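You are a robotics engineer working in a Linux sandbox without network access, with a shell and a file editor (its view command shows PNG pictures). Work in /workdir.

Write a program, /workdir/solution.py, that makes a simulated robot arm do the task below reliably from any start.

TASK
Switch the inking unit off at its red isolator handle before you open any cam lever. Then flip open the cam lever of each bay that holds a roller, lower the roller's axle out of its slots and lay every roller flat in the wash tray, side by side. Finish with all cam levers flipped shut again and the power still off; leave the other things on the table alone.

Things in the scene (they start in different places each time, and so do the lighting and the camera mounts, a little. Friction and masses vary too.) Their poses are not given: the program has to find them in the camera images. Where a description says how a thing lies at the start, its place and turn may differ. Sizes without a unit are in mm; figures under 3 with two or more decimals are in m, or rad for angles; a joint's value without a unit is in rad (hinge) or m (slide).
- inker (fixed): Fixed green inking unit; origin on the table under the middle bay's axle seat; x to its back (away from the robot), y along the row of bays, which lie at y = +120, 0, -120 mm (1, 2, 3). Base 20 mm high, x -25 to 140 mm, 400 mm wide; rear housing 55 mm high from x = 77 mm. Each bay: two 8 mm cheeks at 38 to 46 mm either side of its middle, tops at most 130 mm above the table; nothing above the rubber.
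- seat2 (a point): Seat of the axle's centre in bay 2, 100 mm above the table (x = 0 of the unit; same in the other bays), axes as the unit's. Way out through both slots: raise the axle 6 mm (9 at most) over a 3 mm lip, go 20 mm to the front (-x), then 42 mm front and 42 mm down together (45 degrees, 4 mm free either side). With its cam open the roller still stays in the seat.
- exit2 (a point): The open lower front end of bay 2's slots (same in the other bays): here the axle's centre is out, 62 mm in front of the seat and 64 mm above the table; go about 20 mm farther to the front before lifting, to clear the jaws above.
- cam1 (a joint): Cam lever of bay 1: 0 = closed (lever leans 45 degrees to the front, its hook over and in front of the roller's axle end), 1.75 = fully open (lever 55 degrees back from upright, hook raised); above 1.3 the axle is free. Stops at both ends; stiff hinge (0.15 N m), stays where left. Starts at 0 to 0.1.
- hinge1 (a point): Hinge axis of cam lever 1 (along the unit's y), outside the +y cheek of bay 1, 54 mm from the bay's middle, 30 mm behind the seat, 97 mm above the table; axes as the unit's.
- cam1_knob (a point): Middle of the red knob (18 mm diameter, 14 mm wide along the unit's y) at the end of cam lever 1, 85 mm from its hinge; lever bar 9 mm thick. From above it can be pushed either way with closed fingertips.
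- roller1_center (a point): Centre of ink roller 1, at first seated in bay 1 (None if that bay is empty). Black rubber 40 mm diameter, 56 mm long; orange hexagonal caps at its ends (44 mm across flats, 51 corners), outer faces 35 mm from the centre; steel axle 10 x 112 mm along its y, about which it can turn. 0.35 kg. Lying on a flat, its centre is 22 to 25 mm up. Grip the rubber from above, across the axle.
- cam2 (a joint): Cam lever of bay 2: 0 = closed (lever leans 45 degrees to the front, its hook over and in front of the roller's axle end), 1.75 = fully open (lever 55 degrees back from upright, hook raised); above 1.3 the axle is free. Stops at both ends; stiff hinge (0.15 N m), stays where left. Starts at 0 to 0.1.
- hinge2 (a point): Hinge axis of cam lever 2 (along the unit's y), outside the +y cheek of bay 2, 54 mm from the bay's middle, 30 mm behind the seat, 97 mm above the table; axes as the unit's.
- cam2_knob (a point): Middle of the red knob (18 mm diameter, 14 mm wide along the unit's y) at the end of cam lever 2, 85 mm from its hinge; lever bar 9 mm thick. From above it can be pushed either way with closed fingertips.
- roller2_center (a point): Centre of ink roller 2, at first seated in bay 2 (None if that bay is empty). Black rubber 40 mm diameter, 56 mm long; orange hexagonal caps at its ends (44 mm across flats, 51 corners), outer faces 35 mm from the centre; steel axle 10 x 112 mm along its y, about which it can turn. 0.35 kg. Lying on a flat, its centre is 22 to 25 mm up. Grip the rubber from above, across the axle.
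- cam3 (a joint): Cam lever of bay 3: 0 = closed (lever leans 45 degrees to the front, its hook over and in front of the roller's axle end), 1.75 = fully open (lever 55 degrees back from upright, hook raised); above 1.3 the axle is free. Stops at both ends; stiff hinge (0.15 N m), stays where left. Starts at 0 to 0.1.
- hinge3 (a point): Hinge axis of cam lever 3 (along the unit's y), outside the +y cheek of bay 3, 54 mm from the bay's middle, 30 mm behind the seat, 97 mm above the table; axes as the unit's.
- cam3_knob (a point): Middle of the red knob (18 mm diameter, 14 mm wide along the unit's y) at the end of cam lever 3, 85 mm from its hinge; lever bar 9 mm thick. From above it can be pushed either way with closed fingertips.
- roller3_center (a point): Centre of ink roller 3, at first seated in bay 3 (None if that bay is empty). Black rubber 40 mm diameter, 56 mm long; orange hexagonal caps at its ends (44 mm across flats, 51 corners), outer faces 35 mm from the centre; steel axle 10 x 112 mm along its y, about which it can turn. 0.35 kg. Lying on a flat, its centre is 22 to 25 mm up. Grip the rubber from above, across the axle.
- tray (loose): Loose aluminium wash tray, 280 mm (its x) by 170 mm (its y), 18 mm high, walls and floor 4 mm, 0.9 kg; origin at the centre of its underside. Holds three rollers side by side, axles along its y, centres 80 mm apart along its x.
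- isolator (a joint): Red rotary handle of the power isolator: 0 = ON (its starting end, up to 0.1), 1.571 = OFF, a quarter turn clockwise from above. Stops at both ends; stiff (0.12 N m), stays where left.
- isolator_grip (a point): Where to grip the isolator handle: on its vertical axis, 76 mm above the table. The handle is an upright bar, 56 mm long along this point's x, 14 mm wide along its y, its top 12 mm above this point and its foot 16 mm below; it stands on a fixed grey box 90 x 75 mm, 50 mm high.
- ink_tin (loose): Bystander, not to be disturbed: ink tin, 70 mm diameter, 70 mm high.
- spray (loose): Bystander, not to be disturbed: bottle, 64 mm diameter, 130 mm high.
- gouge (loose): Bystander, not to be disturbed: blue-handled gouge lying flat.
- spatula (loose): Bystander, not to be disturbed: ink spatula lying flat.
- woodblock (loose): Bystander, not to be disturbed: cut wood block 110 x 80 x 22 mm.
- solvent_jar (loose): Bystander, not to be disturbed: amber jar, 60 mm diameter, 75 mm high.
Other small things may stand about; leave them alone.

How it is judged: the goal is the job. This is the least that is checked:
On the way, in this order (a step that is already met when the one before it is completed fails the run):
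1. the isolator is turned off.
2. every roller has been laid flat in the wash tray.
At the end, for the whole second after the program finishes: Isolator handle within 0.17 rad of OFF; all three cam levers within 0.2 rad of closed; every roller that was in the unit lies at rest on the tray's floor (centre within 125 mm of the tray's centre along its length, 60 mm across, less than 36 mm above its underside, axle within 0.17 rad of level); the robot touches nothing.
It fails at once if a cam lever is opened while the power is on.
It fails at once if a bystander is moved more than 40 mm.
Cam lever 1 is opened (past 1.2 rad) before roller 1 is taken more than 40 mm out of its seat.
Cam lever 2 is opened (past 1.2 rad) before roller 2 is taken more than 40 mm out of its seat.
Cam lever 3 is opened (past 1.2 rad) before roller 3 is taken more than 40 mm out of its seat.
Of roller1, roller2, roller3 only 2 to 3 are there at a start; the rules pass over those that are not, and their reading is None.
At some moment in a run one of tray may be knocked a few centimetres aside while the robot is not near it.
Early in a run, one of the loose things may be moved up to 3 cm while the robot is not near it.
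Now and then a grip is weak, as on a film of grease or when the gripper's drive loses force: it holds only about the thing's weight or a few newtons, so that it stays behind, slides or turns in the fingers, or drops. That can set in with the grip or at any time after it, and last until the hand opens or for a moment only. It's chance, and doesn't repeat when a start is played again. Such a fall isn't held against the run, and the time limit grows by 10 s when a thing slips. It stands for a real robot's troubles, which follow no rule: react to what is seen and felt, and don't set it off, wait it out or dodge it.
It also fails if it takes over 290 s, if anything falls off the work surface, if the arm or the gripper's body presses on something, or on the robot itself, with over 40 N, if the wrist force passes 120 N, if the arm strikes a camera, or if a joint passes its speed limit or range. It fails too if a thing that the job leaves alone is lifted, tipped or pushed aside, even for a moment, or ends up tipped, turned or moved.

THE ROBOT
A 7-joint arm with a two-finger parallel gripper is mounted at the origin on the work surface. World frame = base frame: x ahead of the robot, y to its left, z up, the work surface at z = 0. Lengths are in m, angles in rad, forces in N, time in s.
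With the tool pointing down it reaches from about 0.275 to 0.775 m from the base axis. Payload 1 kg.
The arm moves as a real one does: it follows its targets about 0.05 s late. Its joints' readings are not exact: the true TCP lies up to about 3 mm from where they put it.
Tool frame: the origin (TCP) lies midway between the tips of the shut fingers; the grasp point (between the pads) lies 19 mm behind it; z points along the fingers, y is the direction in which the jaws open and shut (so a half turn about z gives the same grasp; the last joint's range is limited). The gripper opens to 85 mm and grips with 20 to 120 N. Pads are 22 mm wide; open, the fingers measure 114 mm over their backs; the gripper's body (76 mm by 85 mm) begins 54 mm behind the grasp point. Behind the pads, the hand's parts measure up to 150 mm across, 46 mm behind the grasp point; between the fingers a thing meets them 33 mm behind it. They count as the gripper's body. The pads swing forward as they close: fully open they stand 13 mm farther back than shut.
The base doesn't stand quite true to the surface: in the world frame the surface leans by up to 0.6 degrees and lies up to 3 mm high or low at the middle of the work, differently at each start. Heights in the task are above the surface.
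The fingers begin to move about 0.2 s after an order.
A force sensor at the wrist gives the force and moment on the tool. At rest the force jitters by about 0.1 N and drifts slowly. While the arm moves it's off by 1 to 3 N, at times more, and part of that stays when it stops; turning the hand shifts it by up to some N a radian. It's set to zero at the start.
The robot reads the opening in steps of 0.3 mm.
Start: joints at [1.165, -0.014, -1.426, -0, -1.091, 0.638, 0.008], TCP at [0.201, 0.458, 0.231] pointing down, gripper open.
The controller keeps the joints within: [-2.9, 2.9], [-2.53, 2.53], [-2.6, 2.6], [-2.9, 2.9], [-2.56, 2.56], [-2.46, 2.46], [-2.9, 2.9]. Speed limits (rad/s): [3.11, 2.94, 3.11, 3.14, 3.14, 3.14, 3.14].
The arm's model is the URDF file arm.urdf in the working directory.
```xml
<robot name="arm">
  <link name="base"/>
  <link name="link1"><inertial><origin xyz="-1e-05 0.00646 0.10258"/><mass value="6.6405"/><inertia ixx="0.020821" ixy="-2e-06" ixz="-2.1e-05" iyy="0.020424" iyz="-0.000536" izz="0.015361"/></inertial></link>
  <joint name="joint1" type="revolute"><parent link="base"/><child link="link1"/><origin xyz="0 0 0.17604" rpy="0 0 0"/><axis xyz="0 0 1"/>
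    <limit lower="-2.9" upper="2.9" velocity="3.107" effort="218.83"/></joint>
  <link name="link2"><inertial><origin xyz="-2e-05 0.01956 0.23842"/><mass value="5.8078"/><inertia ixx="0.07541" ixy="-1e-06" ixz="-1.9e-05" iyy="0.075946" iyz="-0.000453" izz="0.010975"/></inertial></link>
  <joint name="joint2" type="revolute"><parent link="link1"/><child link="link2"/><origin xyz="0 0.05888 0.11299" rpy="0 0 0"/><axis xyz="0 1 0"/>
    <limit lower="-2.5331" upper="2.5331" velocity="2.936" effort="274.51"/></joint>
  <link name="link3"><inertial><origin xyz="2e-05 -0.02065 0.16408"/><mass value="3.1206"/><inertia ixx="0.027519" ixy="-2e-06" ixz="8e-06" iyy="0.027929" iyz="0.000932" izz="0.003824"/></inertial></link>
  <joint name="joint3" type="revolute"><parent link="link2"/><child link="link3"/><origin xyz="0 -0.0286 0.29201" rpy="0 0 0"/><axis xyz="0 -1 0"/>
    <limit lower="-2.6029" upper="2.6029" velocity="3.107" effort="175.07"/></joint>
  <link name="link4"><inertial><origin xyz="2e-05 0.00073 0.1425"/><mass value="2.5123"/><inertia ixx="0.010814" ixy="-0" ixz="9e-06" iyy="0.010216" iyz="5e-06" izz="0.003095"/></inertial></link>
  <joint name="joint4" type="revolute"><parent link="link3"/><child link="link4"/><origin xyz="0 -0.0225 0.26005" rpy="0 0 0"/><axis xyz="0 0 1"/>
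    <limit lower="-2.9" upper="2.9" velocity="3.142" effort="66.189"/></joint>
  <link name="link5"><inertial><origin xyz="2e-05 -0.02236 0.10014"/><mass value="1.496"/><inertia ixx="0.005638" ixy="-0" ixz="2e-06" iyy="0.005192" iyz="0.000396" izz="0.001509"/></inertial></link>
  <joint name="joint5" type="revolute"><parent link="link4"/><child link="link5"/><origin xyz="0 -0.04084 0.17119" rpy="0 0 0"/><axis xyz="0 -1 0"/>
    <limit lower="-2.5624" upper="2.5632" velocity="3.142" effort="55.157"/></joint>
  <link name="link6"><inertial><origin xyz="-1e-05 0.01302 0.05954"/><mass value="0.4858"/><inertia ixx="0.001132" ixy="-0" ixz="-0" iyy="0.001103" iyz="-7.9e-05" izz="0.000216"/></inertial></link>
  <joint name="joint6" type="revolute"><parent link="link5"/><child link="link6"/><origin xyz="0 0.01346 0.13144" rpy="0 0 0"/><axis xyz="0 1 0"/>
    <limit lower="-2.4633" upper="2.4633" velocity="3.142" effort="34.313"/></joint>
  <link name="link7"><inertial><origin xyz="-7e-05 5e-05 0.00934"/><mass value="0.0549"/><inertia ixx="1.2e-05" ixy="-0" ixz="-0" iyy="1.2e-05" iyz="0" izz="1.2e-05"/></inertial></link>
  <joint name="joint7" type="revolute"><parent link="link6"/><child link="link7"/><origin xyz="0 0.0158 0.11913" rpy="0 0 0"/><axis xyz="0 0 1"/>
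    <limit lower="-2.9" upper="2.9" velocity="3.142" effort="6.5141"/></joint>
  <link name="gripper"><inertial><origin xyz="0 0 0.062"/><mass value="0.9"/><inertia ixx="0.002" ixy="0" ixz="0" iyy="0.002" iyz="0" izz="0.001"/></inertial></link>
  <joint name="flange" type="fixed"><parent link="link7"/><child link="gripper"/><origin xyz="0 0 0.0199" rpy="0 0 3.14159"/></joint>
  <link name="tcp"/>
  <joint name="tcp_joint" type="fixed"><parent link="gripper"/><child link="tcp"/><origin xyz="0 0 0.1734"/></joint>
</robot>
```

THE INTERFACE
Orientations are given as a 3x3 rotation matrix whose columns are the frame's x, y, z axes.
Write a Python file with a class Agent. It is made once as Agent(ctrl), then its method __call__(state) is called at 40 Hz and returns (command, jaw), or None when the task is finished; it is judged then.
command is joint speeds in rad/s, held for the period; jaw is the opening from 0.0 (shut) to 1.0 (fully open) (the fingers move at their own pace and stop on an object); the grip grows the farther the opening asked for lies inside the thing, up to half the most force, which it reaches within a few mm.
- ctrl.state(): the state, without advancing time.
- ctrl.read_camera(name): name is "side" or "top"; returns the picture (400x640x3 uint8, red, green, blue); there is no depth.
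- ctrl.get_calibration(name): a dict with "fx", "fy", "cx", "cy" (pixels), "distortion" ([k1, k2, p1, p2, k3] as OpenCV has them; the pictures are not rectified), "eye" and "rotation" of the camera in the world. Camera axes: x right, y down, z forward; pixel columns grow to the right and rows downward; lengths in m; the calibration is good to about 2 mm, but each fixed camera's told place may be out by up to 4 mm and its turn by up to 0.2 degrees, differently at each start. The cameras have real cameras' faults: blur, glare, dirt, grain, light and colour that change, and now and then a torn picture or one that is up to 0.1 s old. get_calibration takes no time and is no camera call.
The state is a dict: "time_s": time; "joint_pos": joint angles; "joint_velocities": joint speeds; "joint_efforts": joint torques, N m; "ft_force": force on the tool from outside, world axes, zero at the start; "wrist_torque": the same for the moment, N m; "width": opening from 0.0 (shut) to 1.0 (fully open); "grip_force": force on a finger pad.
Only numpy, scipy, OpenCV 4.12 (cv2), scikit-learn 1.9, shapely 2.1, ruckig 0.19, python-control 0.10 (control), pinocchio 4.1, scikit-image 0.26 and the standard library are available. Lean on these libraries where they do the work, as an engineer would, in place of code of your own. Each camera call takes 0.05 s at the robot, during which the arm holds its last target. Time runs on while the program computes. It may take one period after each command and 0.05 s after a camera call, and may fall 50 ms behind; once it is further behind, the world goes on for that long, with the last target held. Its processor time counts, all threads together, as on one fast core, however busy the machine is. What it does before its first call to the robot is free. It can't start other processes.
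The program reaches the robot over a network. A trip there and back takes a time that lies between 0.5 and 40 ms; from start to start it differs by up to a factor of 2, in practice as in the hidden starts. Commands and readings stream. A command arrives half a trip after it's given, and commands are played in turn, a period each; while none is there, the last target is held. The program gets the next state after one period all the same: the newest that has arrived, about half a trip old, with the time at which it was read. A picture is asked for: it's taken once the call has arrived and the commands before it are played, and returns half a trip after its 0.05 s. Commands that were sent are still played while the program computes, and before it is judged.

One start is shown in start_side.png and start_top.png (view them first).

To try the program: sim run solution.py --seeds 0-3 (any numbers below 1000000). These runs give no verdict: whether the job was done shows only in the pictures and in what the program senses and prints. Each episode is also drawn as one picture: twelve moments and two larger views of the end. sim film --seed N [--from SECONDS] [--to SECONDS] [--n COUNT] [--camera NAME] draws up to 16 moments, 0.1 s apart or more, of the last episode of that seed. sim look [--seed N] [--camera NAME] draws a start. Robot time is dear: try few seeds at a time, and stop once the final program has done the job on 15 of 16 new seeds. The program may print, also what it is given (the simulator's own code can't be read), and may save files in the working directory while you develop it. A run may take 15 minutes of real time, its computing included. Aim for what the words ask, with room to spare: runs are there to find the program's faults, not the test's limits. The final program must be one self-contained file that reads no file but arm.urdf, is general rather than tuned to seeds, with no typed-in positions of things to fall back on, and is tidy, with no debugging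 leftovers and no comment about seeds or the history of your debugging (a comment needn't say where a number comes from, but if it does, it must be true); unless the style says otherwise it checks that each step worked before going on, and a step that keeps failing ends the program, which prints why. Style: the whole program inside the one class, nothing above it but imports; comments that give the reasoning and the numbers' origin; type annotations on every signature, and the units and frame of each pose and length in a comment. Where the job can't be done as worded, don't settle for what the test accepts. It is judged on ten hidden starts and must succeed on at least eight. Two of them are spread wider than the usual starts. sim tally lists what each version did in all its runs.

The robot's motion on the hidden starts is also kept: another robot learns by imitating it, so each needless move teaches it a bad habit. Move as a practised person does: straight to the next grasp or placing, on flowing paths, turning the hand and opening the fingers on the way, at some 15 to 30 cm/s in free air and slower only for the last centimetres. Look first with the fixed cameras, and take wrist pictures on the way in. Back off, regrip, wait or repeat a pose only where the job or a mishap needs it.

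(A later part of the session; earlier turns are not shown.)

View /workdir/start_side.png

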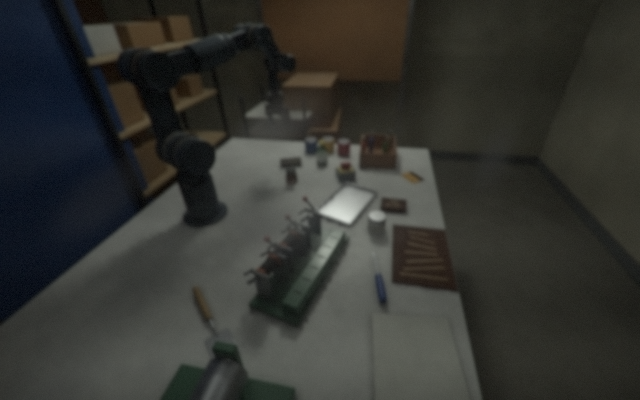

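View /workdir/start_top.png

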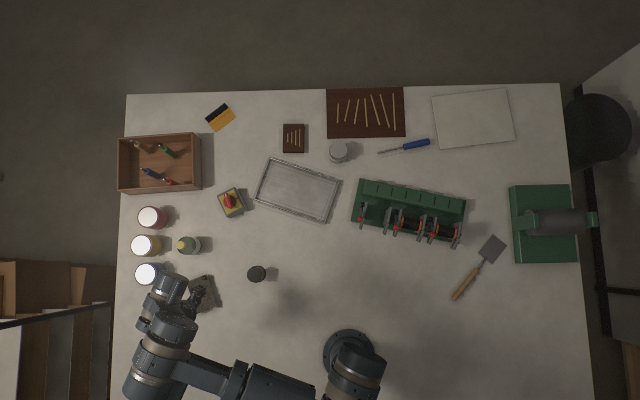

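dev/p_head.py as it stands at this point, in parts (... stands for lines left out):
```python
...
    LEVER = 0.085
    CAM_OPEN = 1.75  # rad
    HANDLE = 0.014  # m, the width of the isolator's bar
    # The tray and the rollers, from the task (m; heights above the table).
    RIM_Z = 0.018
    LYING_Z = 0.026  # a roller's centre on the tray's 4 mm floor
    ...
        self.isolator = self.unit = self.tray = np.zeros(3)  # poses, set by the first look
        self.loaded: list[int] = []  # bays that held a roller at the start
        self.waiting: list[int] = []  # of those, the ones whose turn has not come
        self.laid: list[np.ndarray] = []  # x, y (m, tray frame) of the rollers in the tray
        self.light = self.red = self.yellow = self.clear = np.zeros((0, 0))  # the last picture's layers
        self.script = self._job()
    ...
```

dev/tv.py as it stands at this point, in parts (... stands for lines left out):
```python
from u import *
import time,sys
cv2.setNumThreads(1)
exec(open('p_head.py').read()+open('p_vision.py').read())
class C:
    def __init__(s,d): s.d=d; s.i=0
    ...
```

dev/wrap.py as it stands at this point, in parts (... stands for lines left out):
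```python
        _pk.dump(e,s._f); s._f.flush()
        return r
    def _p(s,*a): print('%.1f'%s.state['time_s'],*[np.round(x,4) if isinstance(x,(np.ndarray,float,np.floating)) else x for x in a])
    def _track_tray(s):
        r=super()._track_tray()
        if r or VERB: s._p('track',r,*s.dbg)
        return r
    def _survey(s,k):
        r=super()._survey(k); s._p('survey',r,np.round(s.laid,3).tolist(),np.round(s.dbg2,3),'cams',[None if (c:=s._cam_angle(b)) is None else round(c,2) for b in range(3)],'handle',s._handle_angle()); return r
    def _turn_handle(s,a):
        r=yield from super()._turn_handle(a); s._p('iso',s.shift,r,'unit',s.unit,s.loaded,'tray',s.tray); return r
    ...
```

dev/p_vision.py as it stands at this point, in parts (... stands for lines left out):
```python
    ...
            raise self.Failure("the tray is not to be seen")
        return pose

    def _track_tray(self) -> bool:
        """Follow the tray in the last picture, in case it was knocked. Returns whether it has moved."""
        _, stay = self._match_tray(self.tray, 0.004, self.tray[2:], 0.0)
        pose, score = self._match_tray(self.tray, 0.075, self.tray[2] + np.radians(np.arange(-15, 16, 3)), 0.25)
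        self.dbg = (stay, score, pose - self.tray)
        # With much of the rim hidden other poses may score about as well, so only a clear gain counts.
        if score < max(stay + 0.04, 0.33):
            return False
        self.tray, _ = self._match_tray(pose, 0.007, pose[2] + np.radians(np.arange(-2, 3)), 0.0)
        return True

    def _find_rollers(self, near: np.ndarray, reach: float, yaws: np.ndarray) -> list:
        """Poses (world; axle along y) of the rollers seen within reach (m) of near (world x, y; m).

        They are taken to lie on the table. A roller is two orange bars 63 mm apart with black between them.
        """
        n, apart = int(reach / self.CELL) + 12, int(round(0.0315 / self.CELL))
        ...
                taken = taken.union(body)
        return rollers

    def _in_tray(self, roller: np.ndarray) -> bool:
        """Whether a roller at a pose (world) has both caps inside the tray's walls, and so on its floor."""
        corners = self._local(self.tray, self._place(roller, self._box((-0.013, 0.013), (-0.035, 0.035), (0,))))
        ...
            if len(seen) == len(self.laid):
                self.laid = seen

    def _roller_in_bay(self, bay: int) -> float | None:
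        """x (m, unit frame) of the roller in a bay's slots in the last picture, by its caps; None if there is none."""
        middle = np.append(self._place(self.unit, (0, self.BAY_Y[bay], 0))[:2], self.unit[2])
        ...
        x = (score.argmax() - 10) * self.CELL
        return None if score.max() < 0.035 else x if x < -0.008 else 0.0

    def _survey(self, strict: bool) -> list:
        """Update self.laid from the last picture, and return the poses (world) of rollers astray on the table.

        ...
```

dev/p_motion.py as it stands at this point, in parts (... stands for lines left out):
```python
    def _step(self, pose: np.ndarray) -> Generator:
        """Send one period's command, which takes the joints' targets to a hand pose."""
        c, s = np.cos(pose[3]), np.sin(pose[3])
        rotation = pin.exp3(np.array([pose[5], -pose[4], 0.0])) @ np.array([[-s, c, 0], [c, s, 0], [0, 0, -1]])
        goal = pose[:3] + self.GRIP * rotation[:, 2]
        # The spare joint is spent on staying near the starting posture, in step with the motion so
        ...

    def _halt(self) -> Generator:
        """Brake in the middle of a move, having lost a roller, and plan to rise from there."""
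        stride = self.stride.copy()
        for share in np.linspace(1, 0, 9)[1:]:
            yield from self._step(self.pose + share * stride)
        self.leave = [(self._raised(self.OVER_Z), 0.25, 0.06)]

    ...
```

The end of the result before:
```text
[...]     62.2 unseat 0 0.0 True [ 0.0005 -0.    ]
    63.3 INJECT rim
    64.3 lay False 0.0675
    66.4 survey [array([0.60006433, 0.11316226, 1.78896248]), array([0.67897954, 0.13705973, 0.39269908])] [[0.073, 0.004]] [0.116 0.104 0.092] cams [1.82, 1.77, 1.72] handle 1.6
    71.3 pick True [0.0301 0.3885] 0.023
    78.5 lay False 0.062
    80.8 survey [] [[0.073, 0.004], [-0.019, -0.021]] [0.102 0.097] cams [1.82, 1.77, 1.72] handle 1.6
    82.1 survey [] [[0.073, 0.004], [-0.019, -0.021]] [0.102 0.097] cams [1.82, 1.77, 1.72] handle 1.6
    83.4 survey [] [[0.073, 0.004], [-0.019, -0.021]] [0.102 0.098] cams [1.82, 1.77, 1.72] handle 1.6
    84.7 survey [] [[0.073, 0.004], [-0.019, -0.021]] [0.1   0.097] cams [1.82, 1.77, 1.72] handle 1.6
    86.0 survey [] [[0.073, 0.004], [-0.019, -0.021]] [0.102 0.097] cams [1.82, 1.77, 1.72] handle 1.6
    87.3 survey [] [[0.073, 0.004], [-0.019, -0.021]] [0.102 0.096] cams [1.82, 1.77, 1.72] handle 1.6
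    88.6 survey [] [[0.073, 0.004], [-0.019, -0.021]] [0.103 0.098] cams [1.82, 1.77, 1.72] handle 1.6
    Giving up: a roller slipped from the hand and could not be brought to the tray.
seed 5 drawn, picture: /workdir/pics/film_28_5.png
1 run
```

```bash
cd /workdir/dev; python vp.py 5; cp /tmp/p.png /tmp/p2.png; python pl.py 5 16 38; cp /tmp/p.png /tmp/p1.png; python pl.py 5 62 82;  cp /tmp/p.png /tmp/p3.png; python pl.py 6 26 47
```

View /tmp/p2.png

View /tmp/p1.png

View /tmp/p3.png

View /tmp/p.png

```text
0.0 [] []
8.2 [] []
17.5 [] []
21.4 [] []
23.9 [] []
33.2 [] []
40.4 [array([0.072, 0.003])] [0.091]
42.7 [array([0.072, 0.003])] [0.092]
45.7 [array([0.072, 0.003])] [0.089]
53.9 [array([0.072, 0.003])] [0.09]
59.8 [array([-0.   ,  0.006]), array([0.072, 0.003])] [0.093 0.092]
62.2 [array([0.072, 0.003]), array([-0.   ,  0.006])] [0.092 0.092]
66.4 [array([0.072, 0.003]), array([0.015, 0.003])] [0.092 0.09 ]
71.3 [array([0.078, 0.   ])] [0.04]
75.6 [array([0.072, 0.003]), array([0.012, 0.002])] [0.101 0.08 ]
80.8 [array([0.075, 0.003]), array([-0.019, -0.021])] [0.1   0.096]
82.1 [array([0.075, 0.003]), array([-0.019, -0.021])] [0.098 0.097]
83.4 [array([0.075, 0.003]), array([-0.019, -0.021])] [0.1   0.099]
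84.7 [array([0.075, 0.003]), array([-0.019, -0.021])] [0.098 0.098]
86.0 [array([0.075, 0.003]), array([-0.019, -0.021])] [0.099 0.096]
87.3 [array([0.075, 0.003]), array([-0.019, -0.021])] [0.098 0.097]
88.6 [array([0.075, 0.003]), array([-0.019, -0.021])] [0.1   0.096]
```

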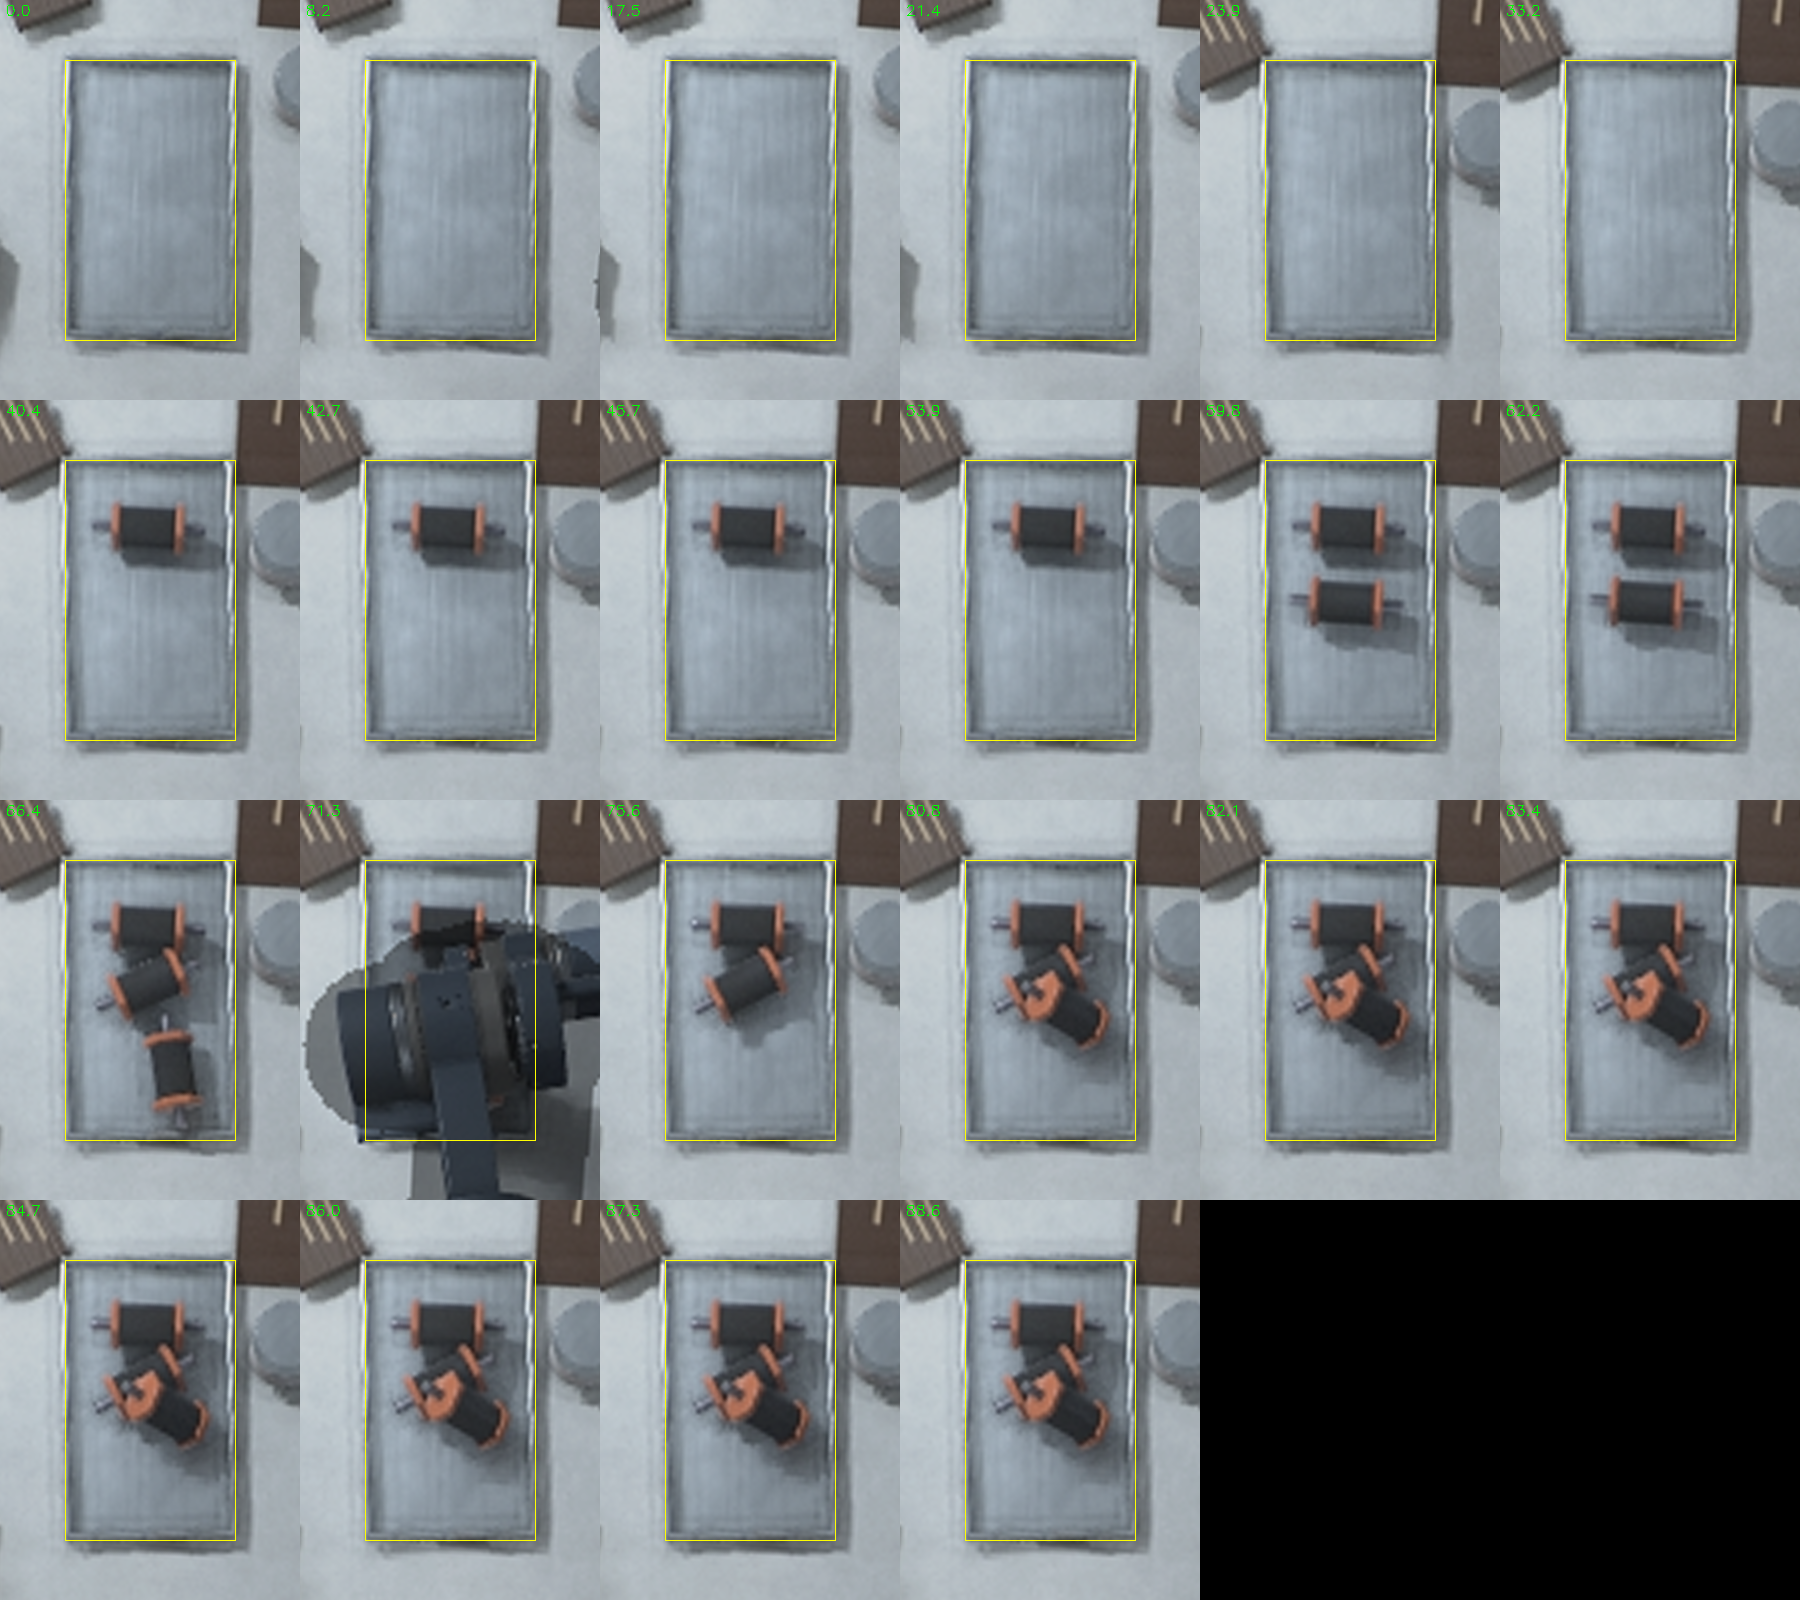

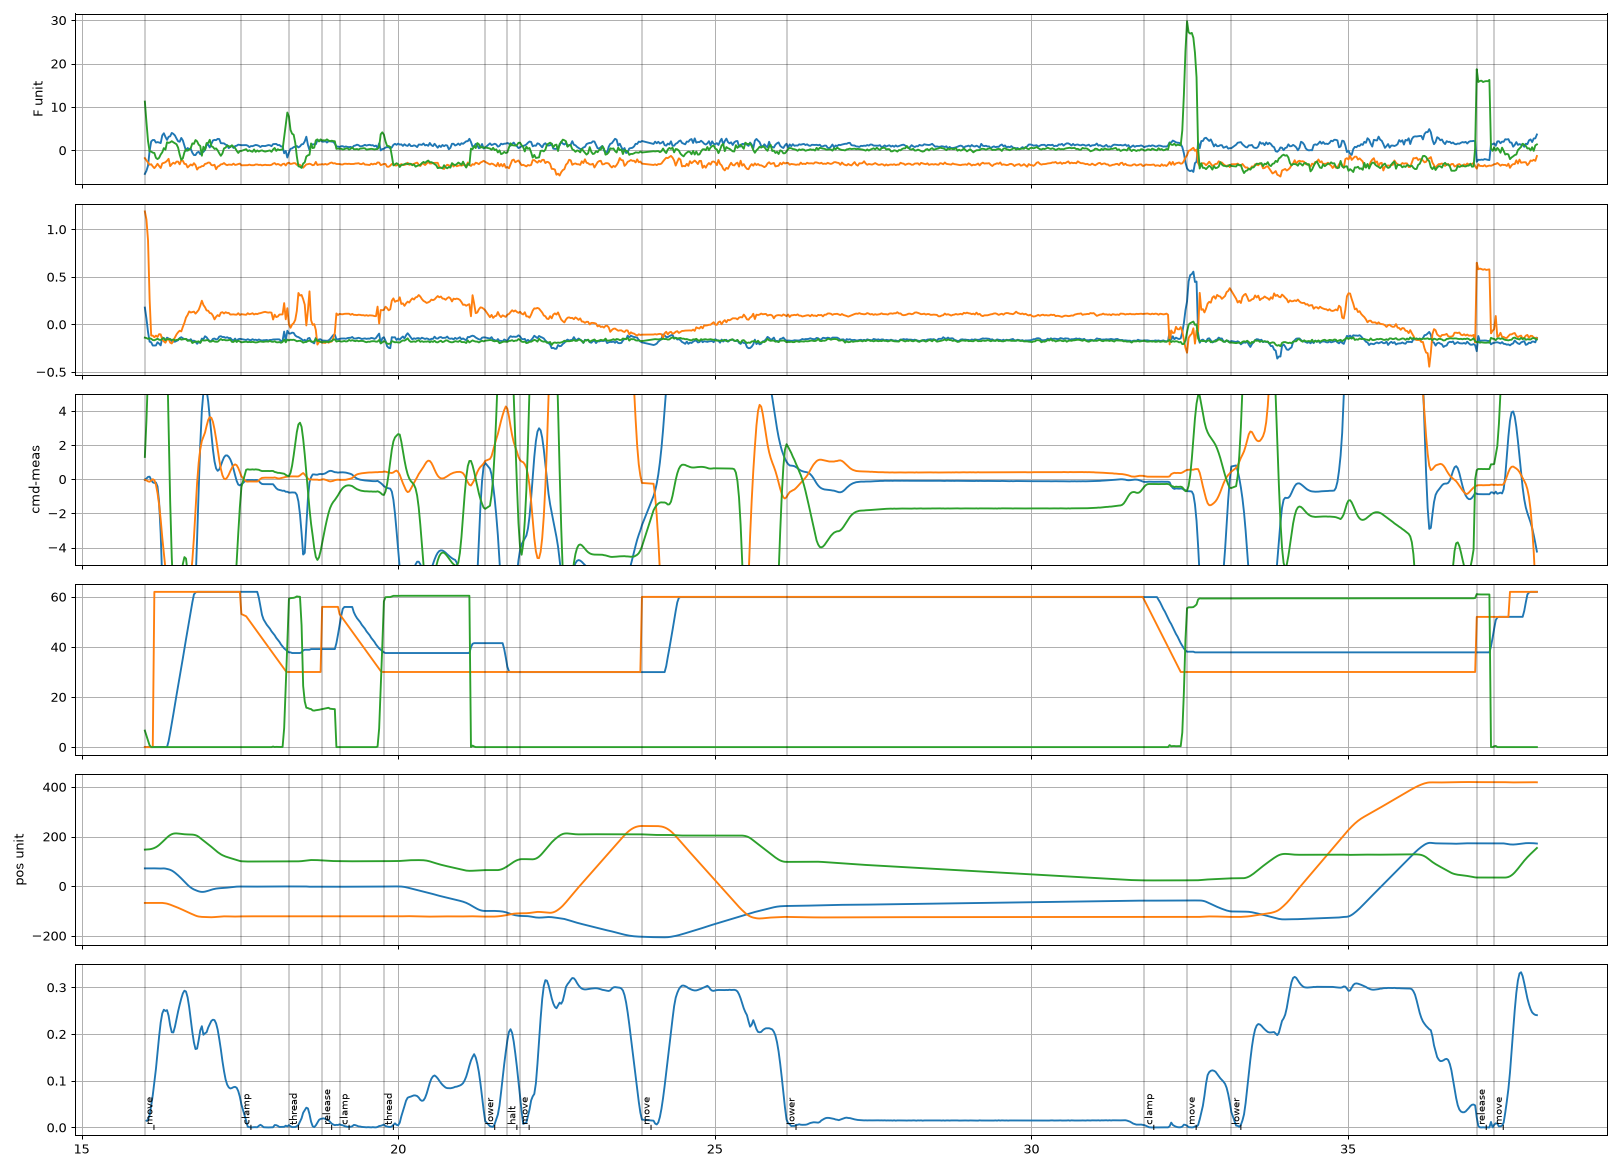

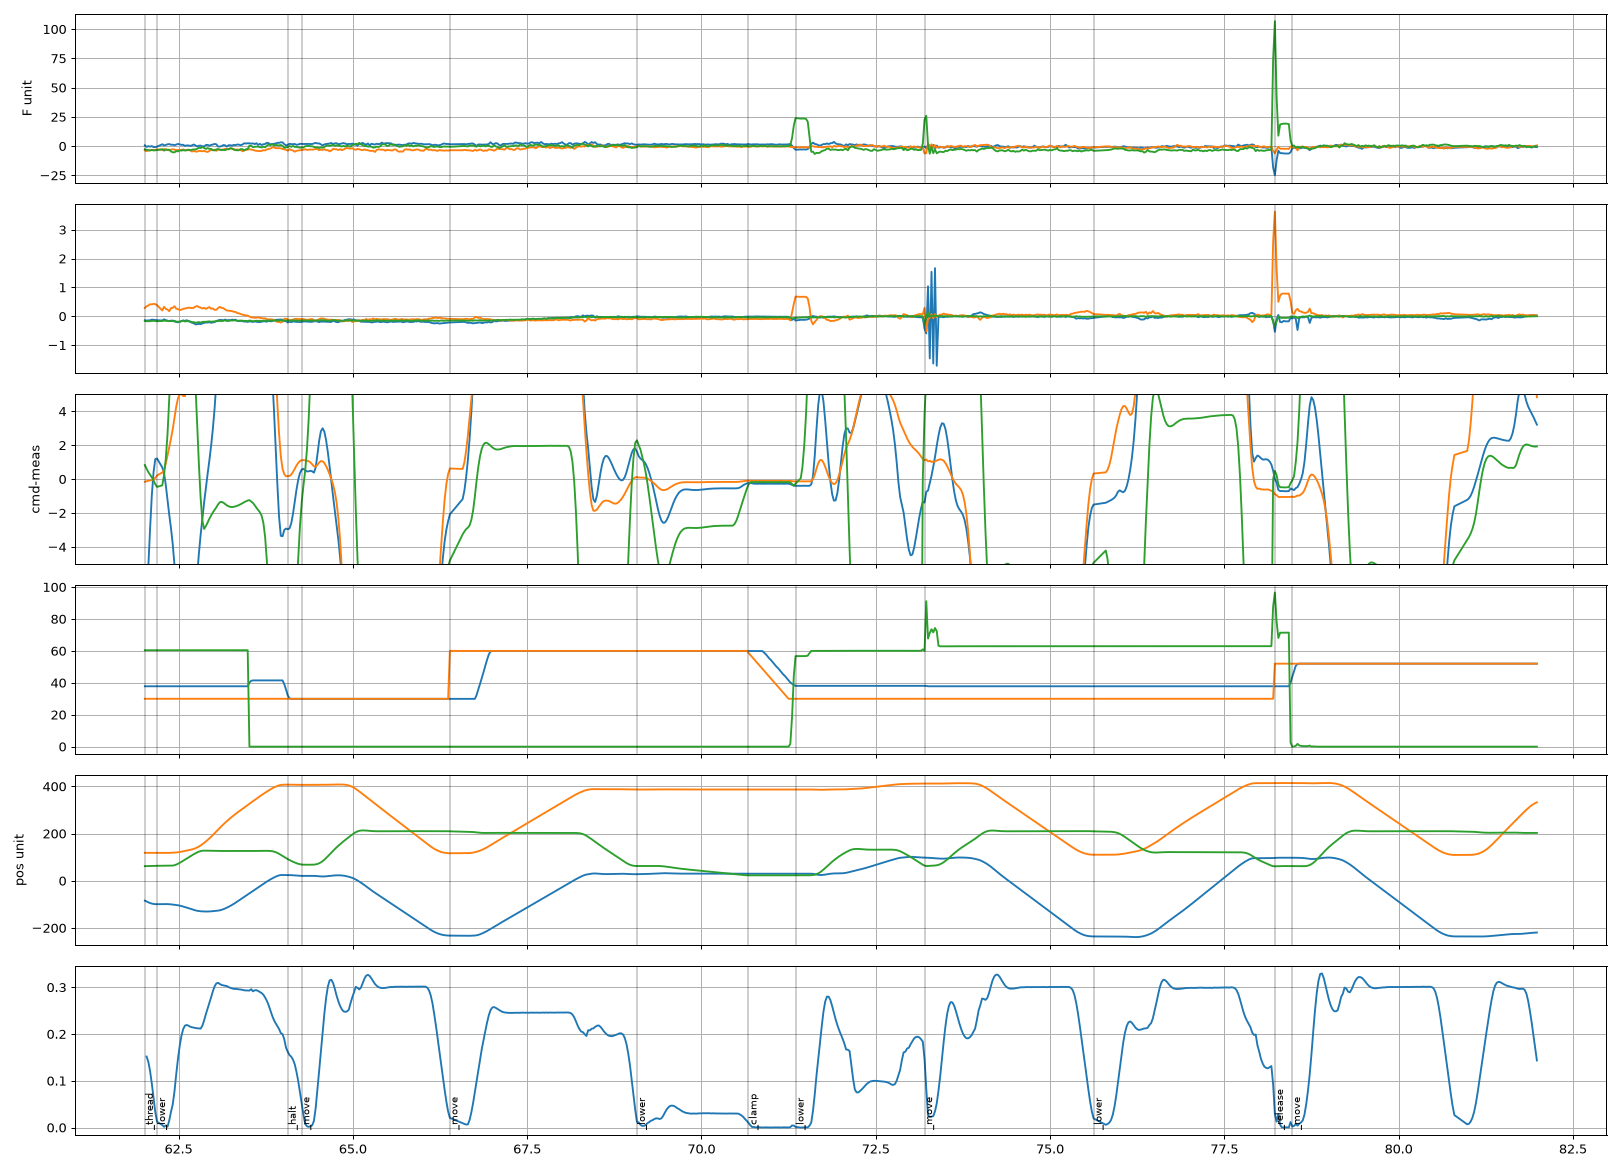

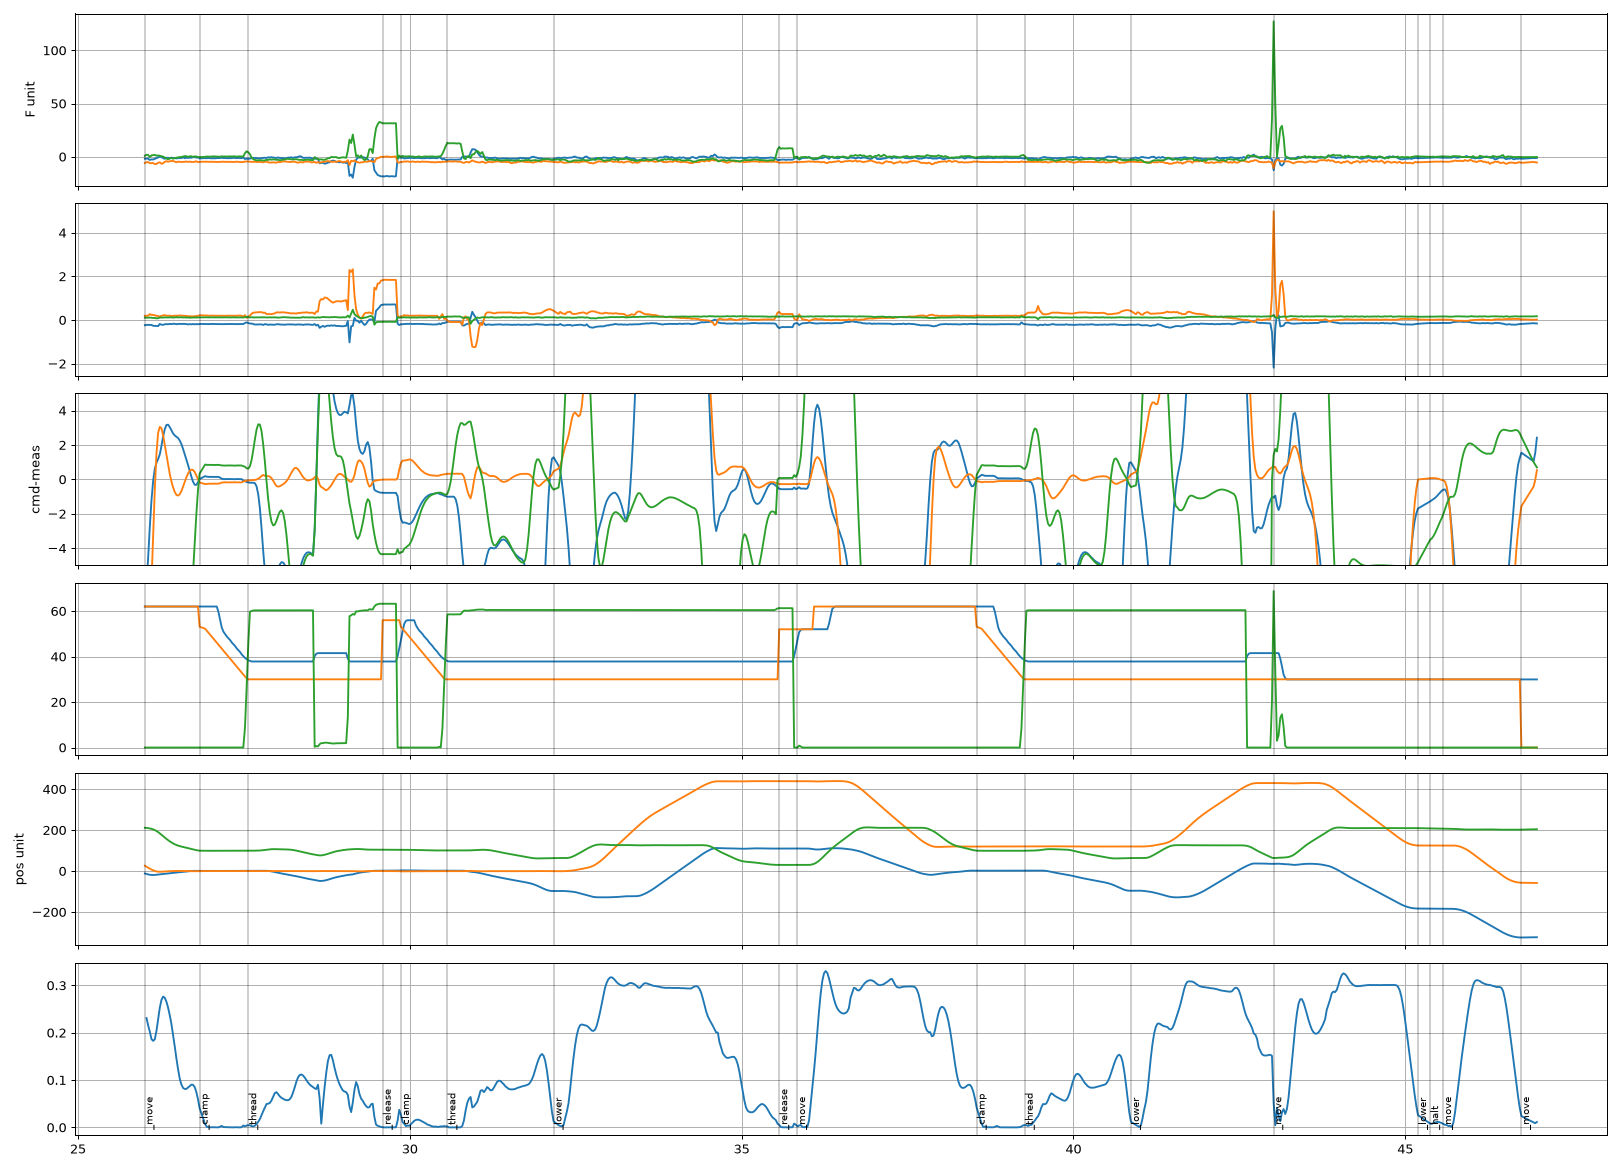

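```bash
cd /workdir/dev; python - <<'E'
from ed import *
sub('p_head.py',"self.laid: list[np.ndarray] = []  # x, y (m, tray frame) of the rollers in the tray","self.laid: list[np.ndarray] = []  # poses of the rollers in the tray (x m, y m, yaw rad; tray frame)")
between('p_job.py',"    def _free_place","    def _carry_legs",'''    def _free_place(self) -> float:
        """Where (m, along the tray's x) the next roller goes. The row is filled from its far end."""
        count = len(self.loaded)
        row = (np.arange(count) - (count - 1) / 2) * self.PITCH
        if self._local(self.tray, self.unit)[0] < 0:
            row = row[::-1]
        if not self.laid:
            return float(row[0])
        taken, _, turned = np.transpose(self.laid)
        wanted = next((x for x in row if np.abs(taken - x).min() > self.PITCH / 2), row[-1])
        # The opened fingers reach 40 mm to either side. If a neighbour has rolled or turned, they keep
        # clear of it as far as the rim allows.
        options = np.arange(-0.088, 0.089, 0.002)
        needed = 0.043 + 0.024 * np.cos(turned) + 0.05 * np.abs(np.sin(turned))
        crowding = np.maximum(needed - np.abs(options[:, None] - taken), 0).max(1)
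        return float(options[np.argmin(10 * crowding + np.abs(options - wanted))])

''')
between('p_job.py',"    def _lay(","    def _stand_aside",'''    def _lay(self) -> Generator:
        """Carry the held roller to the tray and set it down. Returns whether it was felt to reach the floor."""
        self._look()  # as late as the arm leaves the tray in view, since it may be knocked at any time
        for last_try in (False, True):
            self._survey_tray()
            x = self._free_place()
            yaw = self._jaw_yaw(self.tray[2], self._place(self.tray, [(x, 0, 0)]))
            # Slowly from where it could meet another roller, and creeping where the floor is due.
            down = [(self._hand(self.tray, (x, 0, self.LYING_Z + above), yaw), speed, 0.002)
                    for above, speed in ((0.045, 0.2), (0.009, 0.065), (-0.014, 0.022))]
            touched = yield from self._lower(self._carry_legs(down[0][0]) + down, 4.0, 0.085)
            if self._empty():
                yield from self._halt()
                return False
            floor = touched and self.pose[2] < self.LYING_Z + 0.012
            if floor or last_try:
                break
            # Contact well above the floor: either the tray has moved after all, which a picture will
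            # show, or the roller hangs low in the pads, and then it is let go on the second touch.
            self.leave = [(self._raised(self.OVER_Z), 0.2, 0.06)]
            yield from self._stand_aside(self.pose)
        yield from self._release(0.052)
        self.leave = [(self._raised(self.OVER_Z), 0.25, 0.08)]
        if floor:
            self.laid.append(np.array([x, 0.0, 0.0]))
        return floor

    def _askew(self) -> list:
        """Indices into self.laid of the rollers that lie over 20 degrees off the row, the worst first."""
        turned = np.abs([spot[2] for spot in self.laid])
        return [k for k in np.argsort(-turned) if turned[k] > 0.35]

    def _recover(self) -> Generator:
        """A roller did not reach its place in the hand: find it, wherever it is, and bring it there."""
        due = len(self.loaded) - len(self.waiting)
        tidyings, blanks = 0, 0
        for _ in range(3 * self.TRIES):
            yield from self._stand_aside(self.pose)
            strays = self._survey()
            seated = [(bay, x) for bay in self.loaded
                      if bay not in self.waiting and (x := self._roller_in_bay(bay)) is not None]
            short = len(self.laid) < due
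            if short and seated:
                held = yield from self._unseat(*seated[0])
            elif short and strays:
                held = yield from self._pick_up(strays[0])
            elif self._askew() and tidyings < self.TRIES:  # it may also lie across one, and hide it
                tidyings += 1
                x, y, turned = self.laid.pop(self._askew()[0])
                held = yield from self._pick_up(np.r_[self._place(self.tray, (x, y, 0))[:2], self.tray[2] + turned])
            elif not short:
                if self._askew():
                    print("A roller lies askew in the tray, and the fingers find no room to straighten it.")
                return
            else:
                blanks += 1  # it may be under the arm, so the next picture is taken with the arm elsewhere
                if blanks == self.TRIES:
                    raise self.Failure("a roller slipped from the hand and is not to be seen")
                continue
            if held and (yield from self._lay()) and len(self.laid) >= due and not self._askew():
                return
        raise self.Failure("a roller slipped from the hand and could not be brought to the tray")

    def _pick_up(self, roller: np.ndarray) -> Generator:
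        """Grip a roller that lies at a pose (world; axle along its y). Returns whether it is held."""
        roller = np.array([roller[0], roller[1], self._nearest(roller[2], self.unit[2])])
        x, y = self._local(self.unit, roller)
        # Close to the unit the hand's body may come down on a cheek, and that must stay well under 40 N.
        cramped = -0.12 < x < 0.15 and abs(y) < 0.24
        tilt = self.TILT if cramped and x < 0 else 0.0
        yaw = self._jaw_yaw(roller[2], roller[None])
        above, near, low, down = (self._hand(roller, (np.tan(tilt) * (0.023 - z), 0, z), yaw, tilt)
                                  for z in (self.OVER_Z, 0.105, 0.06, 0.023))
        yield from self._move([(above, self.FAST, 0.04), (near, 0.2, 0)], 0.06)
        yield from self._lower([(low, 0.018 if cramped else 0.06, 0.002), (down, 0.018 if cramped else 0.03, 0)],
                               5.0, near[2])
        front = self._along_unit(0, -1)
        if cramped and self.pose[2] > 0.04:  # held up by the unit: the back finger may still rake the roller out
            yield from self._move([(self._raised(self.pose[2] + 0.002) + 0.05 * front, 0.06, 0)])
        elif self.pose[2] < 0.07:  # a roller that leans on something lies that high
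            yield from self._clamp(self.RUBBER, 0.01, 0.05)
            if self._holds(0.044, 0.009):  # by the rubber, or by a cap
                if tilt:  # out from under the slots' jaws before lifting
                    lifted = self._raised(self.pose[2] + 0.006)
                    yield from self._move([(lifted, 0.05, 0.003), (lifted + max(x + 0.1, 0.002) * front, 0.1, 0)])
                return True
            yield from self._release(0.06)
        self.leave = [(self._raised(self.OVER_Z) + np.r_[(above - down)[:2], 0, 0, 0, 0], 0.15, 0.04)]
        return False

''')
between('p_job.py',"    def _inspect",None,'''    def _inspect(self) -> Generator:
        """Lift the hand clear, check the result in the picture, and put right what is not.

        The cam under the arm cannot be seen; its stop was felt.
        """
        for _ in range(self.TRIES):
            yield from self._move([])
            self._look(3)
            self._survey()
            ajar = [bay for bay in range(3) if (self._cam_angle(bay) or 0.0) > 0.16]
            if len(self.laid) < len(self.loaded):
                yield from self._recover()
            elif ajar:
                yield from self._flip(ajar[0], -1)
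            elif self._visible(self._place(self.isolator, (0, 0, 0.07))) and self._handle_angle() < self.SEEN_OFF:
                yield from self._turn_handle(self._handle_angle())
            else:
                return
        raise self.Failure("the last check keeps finding the job undone")

''')
sub('p_job.py',"if stopped and angle > np.pi / 2 - 0.3:  # the picture is good to about 0.1 rad, the stop is exact","if stopped and angle > self.SEEN_OFF:",
"                self._look()\n            if not (stopped","                self._look()\n                if self._handle_angle() < self.SEEN_OFF:  # one torn picture is no reason to go back\n                    self._look(3)\n            if not (stopped")
sub('p_head.py',"    # The tray and the rollers","    SEEN_OFF = 1.35  # rad: OFF, less twice the 0.1 rad to which a picture gives the handle's angle\n    # The tray and the rollers")
between('p_vision.py',"    def _track_tray","    def _find_rollers",'''    def _track_tray(self) -> bool:
        """Follow the tray, in case it was knocked, if the last picture and a second one agree on that."""
        for confirming in (False, True):
            if confirming:
                self._look()
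            _, stay = self._match_tray(self.tray, 0.004, self.tray[2:], 0.0)
            pose, score = self._match_tray(self.tray, 0.1, self.tray[2] + np.radians(np.arange(-15, 16, 3)), 0.4)
            self.dbg = (stay, score, pose - self.tray)
            # With part of the rim hidden other poses may score about as well, so only a clear gain counts.
            if score < max(stay + 0.04, 0.36):
                return False
        self.tray, _ = self._match_tray(pose, 0.007, pose[2] + np.radians(np.arange(-2, 3)), 0.0)
        return True

''')
between('p_vision.py',"    def _in_tray","    def _roller_in_bay",'''    def _in_tray(self, roller: np.ndarray) -> np.ndarray | None:
        """A roller's pose in the tray frame, from its pose in the world; None unless both caps are inside the walls."""
        corners = self._local(self.tray, self._place(roller, self._box((-0.013, 0.013), (-0.035, 0.035), (0,))))
        if (np.abs(corners) > (0.135, 0.082)).any():
            return None
        return np.r_[self._local(self.tray, roller), self._nearest(roller[2], self.tray[2]) - self.tray[2]]

    def _survey_tray(self) -> None:
        """Update the tray's pose and the places of the rollers in it, if the last picture shows them all."""
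        self._track_tray()
        if self.laid:
            turns = np.radians([-10, 0, 10]) if not self._askew() else np.arange(18) * np.pi / 18
            seen = [spot for roller in self._find_rollers(self.tray, 0.14, self.tray[2] + turns)
                    if (spot := self._in_tray(roller)) is not None]
            if len(seen) == len(self.laid):
                self.laid = seen

''')
between('p_vision.py',"    def _survey(self",None,'''    def _survey(self) -> list:
        """Update the tray and self.laid from the last picture. Returns the poses (world) of rollers astray."""
        self._track_tray()
        strays, self.laid = [], []
        for roller in self._find_rollers(np.array([0.45, 0.0]), 0.55, self.tray[2] + np.arange(18) * np.pi / 18):
            # Where it would be if it were up in the slots, on the same ray from the camera.
            eye = self.cal["eye"]
            x, y = self._local(self.unit, eye[:2] + (roller[:2] - eye[:2])
                               * (eye[2] - self.SEAT_Z) / (eye[2] - self.LYING_Z))
            if (spot := self._in_tray(roller)) is not None:
                self.laid.append(spot)
            elif not (abs(x) < 0.035 and abs(y) < 0.2) and 0.24 < np.hypot(*roller[:2]) < self.REACH:
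                strays.append(roller)
        return strays
''')
sub('p_motion.py',"        rotation = pin.exp3(np.array([pose[5], -pose[4], 0.0]))","""        # Past the reach with the tool upright, the 0.3 m from wrist to fingers lean outwards to make it up.
        radius = np.hypot(pose[0], pose[1])
        lean = pose[4:] + pose[:2] / radius * max(radius - self.REACH, 0) / 0.3
        rotation = pin.exp3(np.array([lean[1], -lean[0], 0.0]))""",
"        stride = self.stride.copy()\n","        stride = self.stride.copy()\n        stride[2] = max(stride[2], 0)  # no lower: the roller may lie just below\n")
sub('wrap.py',"def _survey(s,k):","def _survey(s):","_survey(k)","_survey()")
E
sh mk.sh; cat > ik.py <<'E'
from vp import *
L=rd(1); a=agent(L)
for P in ([.7,-.45,.205,0,0,0],[.7,-.45,.14,0,0,0],[.28,0,.125,0,.26,0],[.27,-.05,.03,0,0,0],[.3,-.2,.064,0,.26,0],[.75,.38,.03,1,0,0],[.3,.1,.2,0,0,0]):
    P=np.array(P,float); P[3]=a._jaw_yaw(P[3],P[None]); V=[];E=[]
    for v,_ in a._move([(P,.3,0)]): V.append(v); E.append(np.linalg.norm(a._tool(a.q).act(np.array([0,0,-.017]))-a.pose[:3]))
    print(P,a.q.round(2),np.abs(V).max(0).round(2),round(max(E),5))
E
python ik.py; (cat exp.py inj.py; echo "PLAN=['above','rim','rim']") > inj1.py; (cat exp.py inj.py; echo "PLAN=['rim','exit','rim']") > inj2.py; ./run.sh dev/inj1.py 5 & ./run.sh dev/inj2.py 7; wait
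```

```text
[ 0.7   -0.45   0.205  0.     0.     0.   ] [-0.57  0.9  -0.51 -0.   -0.53  1.02 -2.14] [0.75 1.21 1.5  0.   0.85 1.15 0.87] 0.0
[ 0.7  -0.45  0.14  0.    0.    0.  ] [-0.57  0.9  -0.63 -0.   -0.52  0.9  -2.14] [0.   0.04 0.4  0.   0.03 0.4  0.  ] 0.0
[0.28  0.    0.125 0.    0.26  0.   ] [ 0.02 -1.06 -2.39 -0.01 -1.51  0.05 -1.55] [0.82 1.32 1.73 0.19 0.74 1.16 0.83] 0.0
[ 0.27 -0.05  0.03  0.    0.    0.  ] [-0.17 -0.61 -2.35 -0.   -1.27  0.13 -1.74] [0.49 1.13 0.13 0.08 0.62 0.23 0.5 ] 0.0
[ 0.3   -0.2    0.064  0.     0.26   0.   ] [-0.79 -0.59 -2.29  0.19 -1.17  0.09 -2.41] [1.18 0.23 0.19 0.46 0.26 0.16 1.26] 0.0
[0.75 0.38 0.03 1.   0.   0.  ] [ 0.47  0.98 -0.72 -0.   -0.5   0.72 -2.1 ] [1.12 1.11 1.49 0.29 0.46 0.94 0.77] 0.0
[0.3 0.1 0.2 0.  0.  0. ] [ 0.33 -0.57 -1.95  0.   -1.36  0.4  -1.24] [0.14 1.15 1.38 0.   0.57 0.79 0.49] 0.0
seed 5: ran (63.65 s, 0.27 s of it while the program computed)
  peaks (forces smoothed over 0.04 s; joint_speed as a share of its limit): {'wrist_N': 28.42, 'joint_speed': 0.41}
  printed:
    LOG /workdir/data/r_9318695.pkl
    5.8 iso [-0.0018 -0.0015  0.    ] True unit [ 0.5582 -0.2743 -0.0305] [0, 1, 2] tray [0.607  0.1549 0.0611]
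    20.0 thread True Fxy 1.7 Fz -4.6 -2.9
    20.0 unseat 2 0.0 True [ 0.0008 -0.    ]
    22.5 INJECT above
    23.5 lay False 0.0558
    25.9 track True 0.1605 0.5245 [ 0.0397 -0.0096  0.    ]
    25.9 survey [] [[0.059, 0.011, -0.0]] [0.113 0.113 0.094] cams [1.82, 1.77, 1.72] handle 1.6
    29.1 thread False Fxy 1.3 Fz -4.4 1.6
    31.7 thread True Fxy 2.3 Fz -5.7 -2.7
    31.7 unseat 1 0.0 True [ 0.0005 -0.    ]
    33.1 INJECT rim
    34.1 lay False 0.1166
    36.2 survey [] [[-0.068, -0.014, -0.175], [0.062, 0.011, -0.0]] [0.112 0.1   0.095] cams [1.82, 1.77, 1.72] handle 1.6
    40.4 thread True Fxy 1.8 Fz -4.6 -2.0
    40.4 unseat 0 0.0 True [ 0.0004 -0.    ]
    41.4 INJECT rim
    42.4 lay False 0.1212
    44.5 survey [array([0.54696496, 0.02019398, 0.23561945])] [[-0.064, -0.009, -0.175], [0.062, 0.011, -0.0]] [0.114 0.104 0.096] cams [1.82, 1.77, 1.72] handle 1.6
    49.1 pick True [-0.0202  0.294 ] 0.023
    51.9 lay True 0.0289
    62.2 survey [] [[-0.064, -0.009, -0.175], [0.002, 0.007, 0.175], [0.062, 0.011, -0.0]] [0.104 0.096 0.095] cams [0.02, -0.0, None] handle 1.6
    Done: power off, 3 rollers in the tray, cams shut.
seed 5 drawn, picture: /workdir/pics/film_30_5.png
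1 run
seed 7: ran (82.44 s, 0.15 s of it while the program computed)
  peaks (forces smoothed over 0.04 s; joint_speed as a share of its limit): {'wrist_N': 79.15, 'joint_speed': 0.57}
  printed:
    LOG /workdir/data/r_7120269.pkl
    5.9 iso [-0.0008 -0.0011  0.    ] True unit [ 0.5541 -0.1493 -0.3832] [0, 1, 2] tray [0.6151 0.2439 0.5672]
    16.8 track True 0.0947 0.5652 [-0.0513  0.015   0.0524]
    19.2 thread True Fxy 1.5 Fz -5.5 -3.0
    19.2 unseat 2 0.0 True [ 0. -0.]
    20.7 INJECT rim
    21.7 lay False 0.125
    23.8 survey [array([0.60213284, 0.08272604, 1.82386907])] [] [0.116 0.106 0.102 0.099 0.088] cams [1.72, 1.75, 1.7] handle 1.5
    32.7 pick True [-0.0422  0.2332] 0.031
    35.8 lay True 0.0372
    40.8 INJECT exit
    41.2 thread True Fxy 1.8 Fz -4.1 0.5
    41.2 unseat 1 0.0 True [-0.  0.]
    41.8 lay False 0.1041
    43.4 survey [array([ 0.48762876, -0.12251154,  2.87106662])] [[0.074, 0.007, -0.0]] [0.121 0.101 0.1   0.1   0.089 0.047] cams [1.72, 1.75, 1.7] handle 1.5
    51.5 pick True [-0.0716  0.    ] 0.029
    54.8 lay True 0.0343
    59.7 thread True Fxy 1.8 Fz -4.3 -1.7
    59.7 unseat 0 0.0 True [ 0.0001 -0.    ]
    60.3 INJECT rim
    61.2 lay False 0.1231
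    63.0 survey [array([0.49331071, 0.09970548, 3.22013247])] [[0.074, 0.007, -0.0], [-0.007, 0.001, -0.0]] [0.109 0.101 0.099 0.098 0.086] cams [1.72, 1.75, 1.7] handle 1.5
    67.6 pick True [-0.1494  0.2082] 0.023
    70.3 lay True 0.0281
    81.0 survey [] [[-0.007, 0.001, -0.0], [0.074, 0.007, -0.0], [-0.079, 0.01, -0.0]] [0.105 0.099 0.097 0.094 0.087 0.046] cams [-0.03, -0.0, None] handle 1.5
    Done: power off, 3 rollers in the tray, cams shut.
seed 7 drawn, picture: /workdir/pics/film_29_7.png
1 run
```

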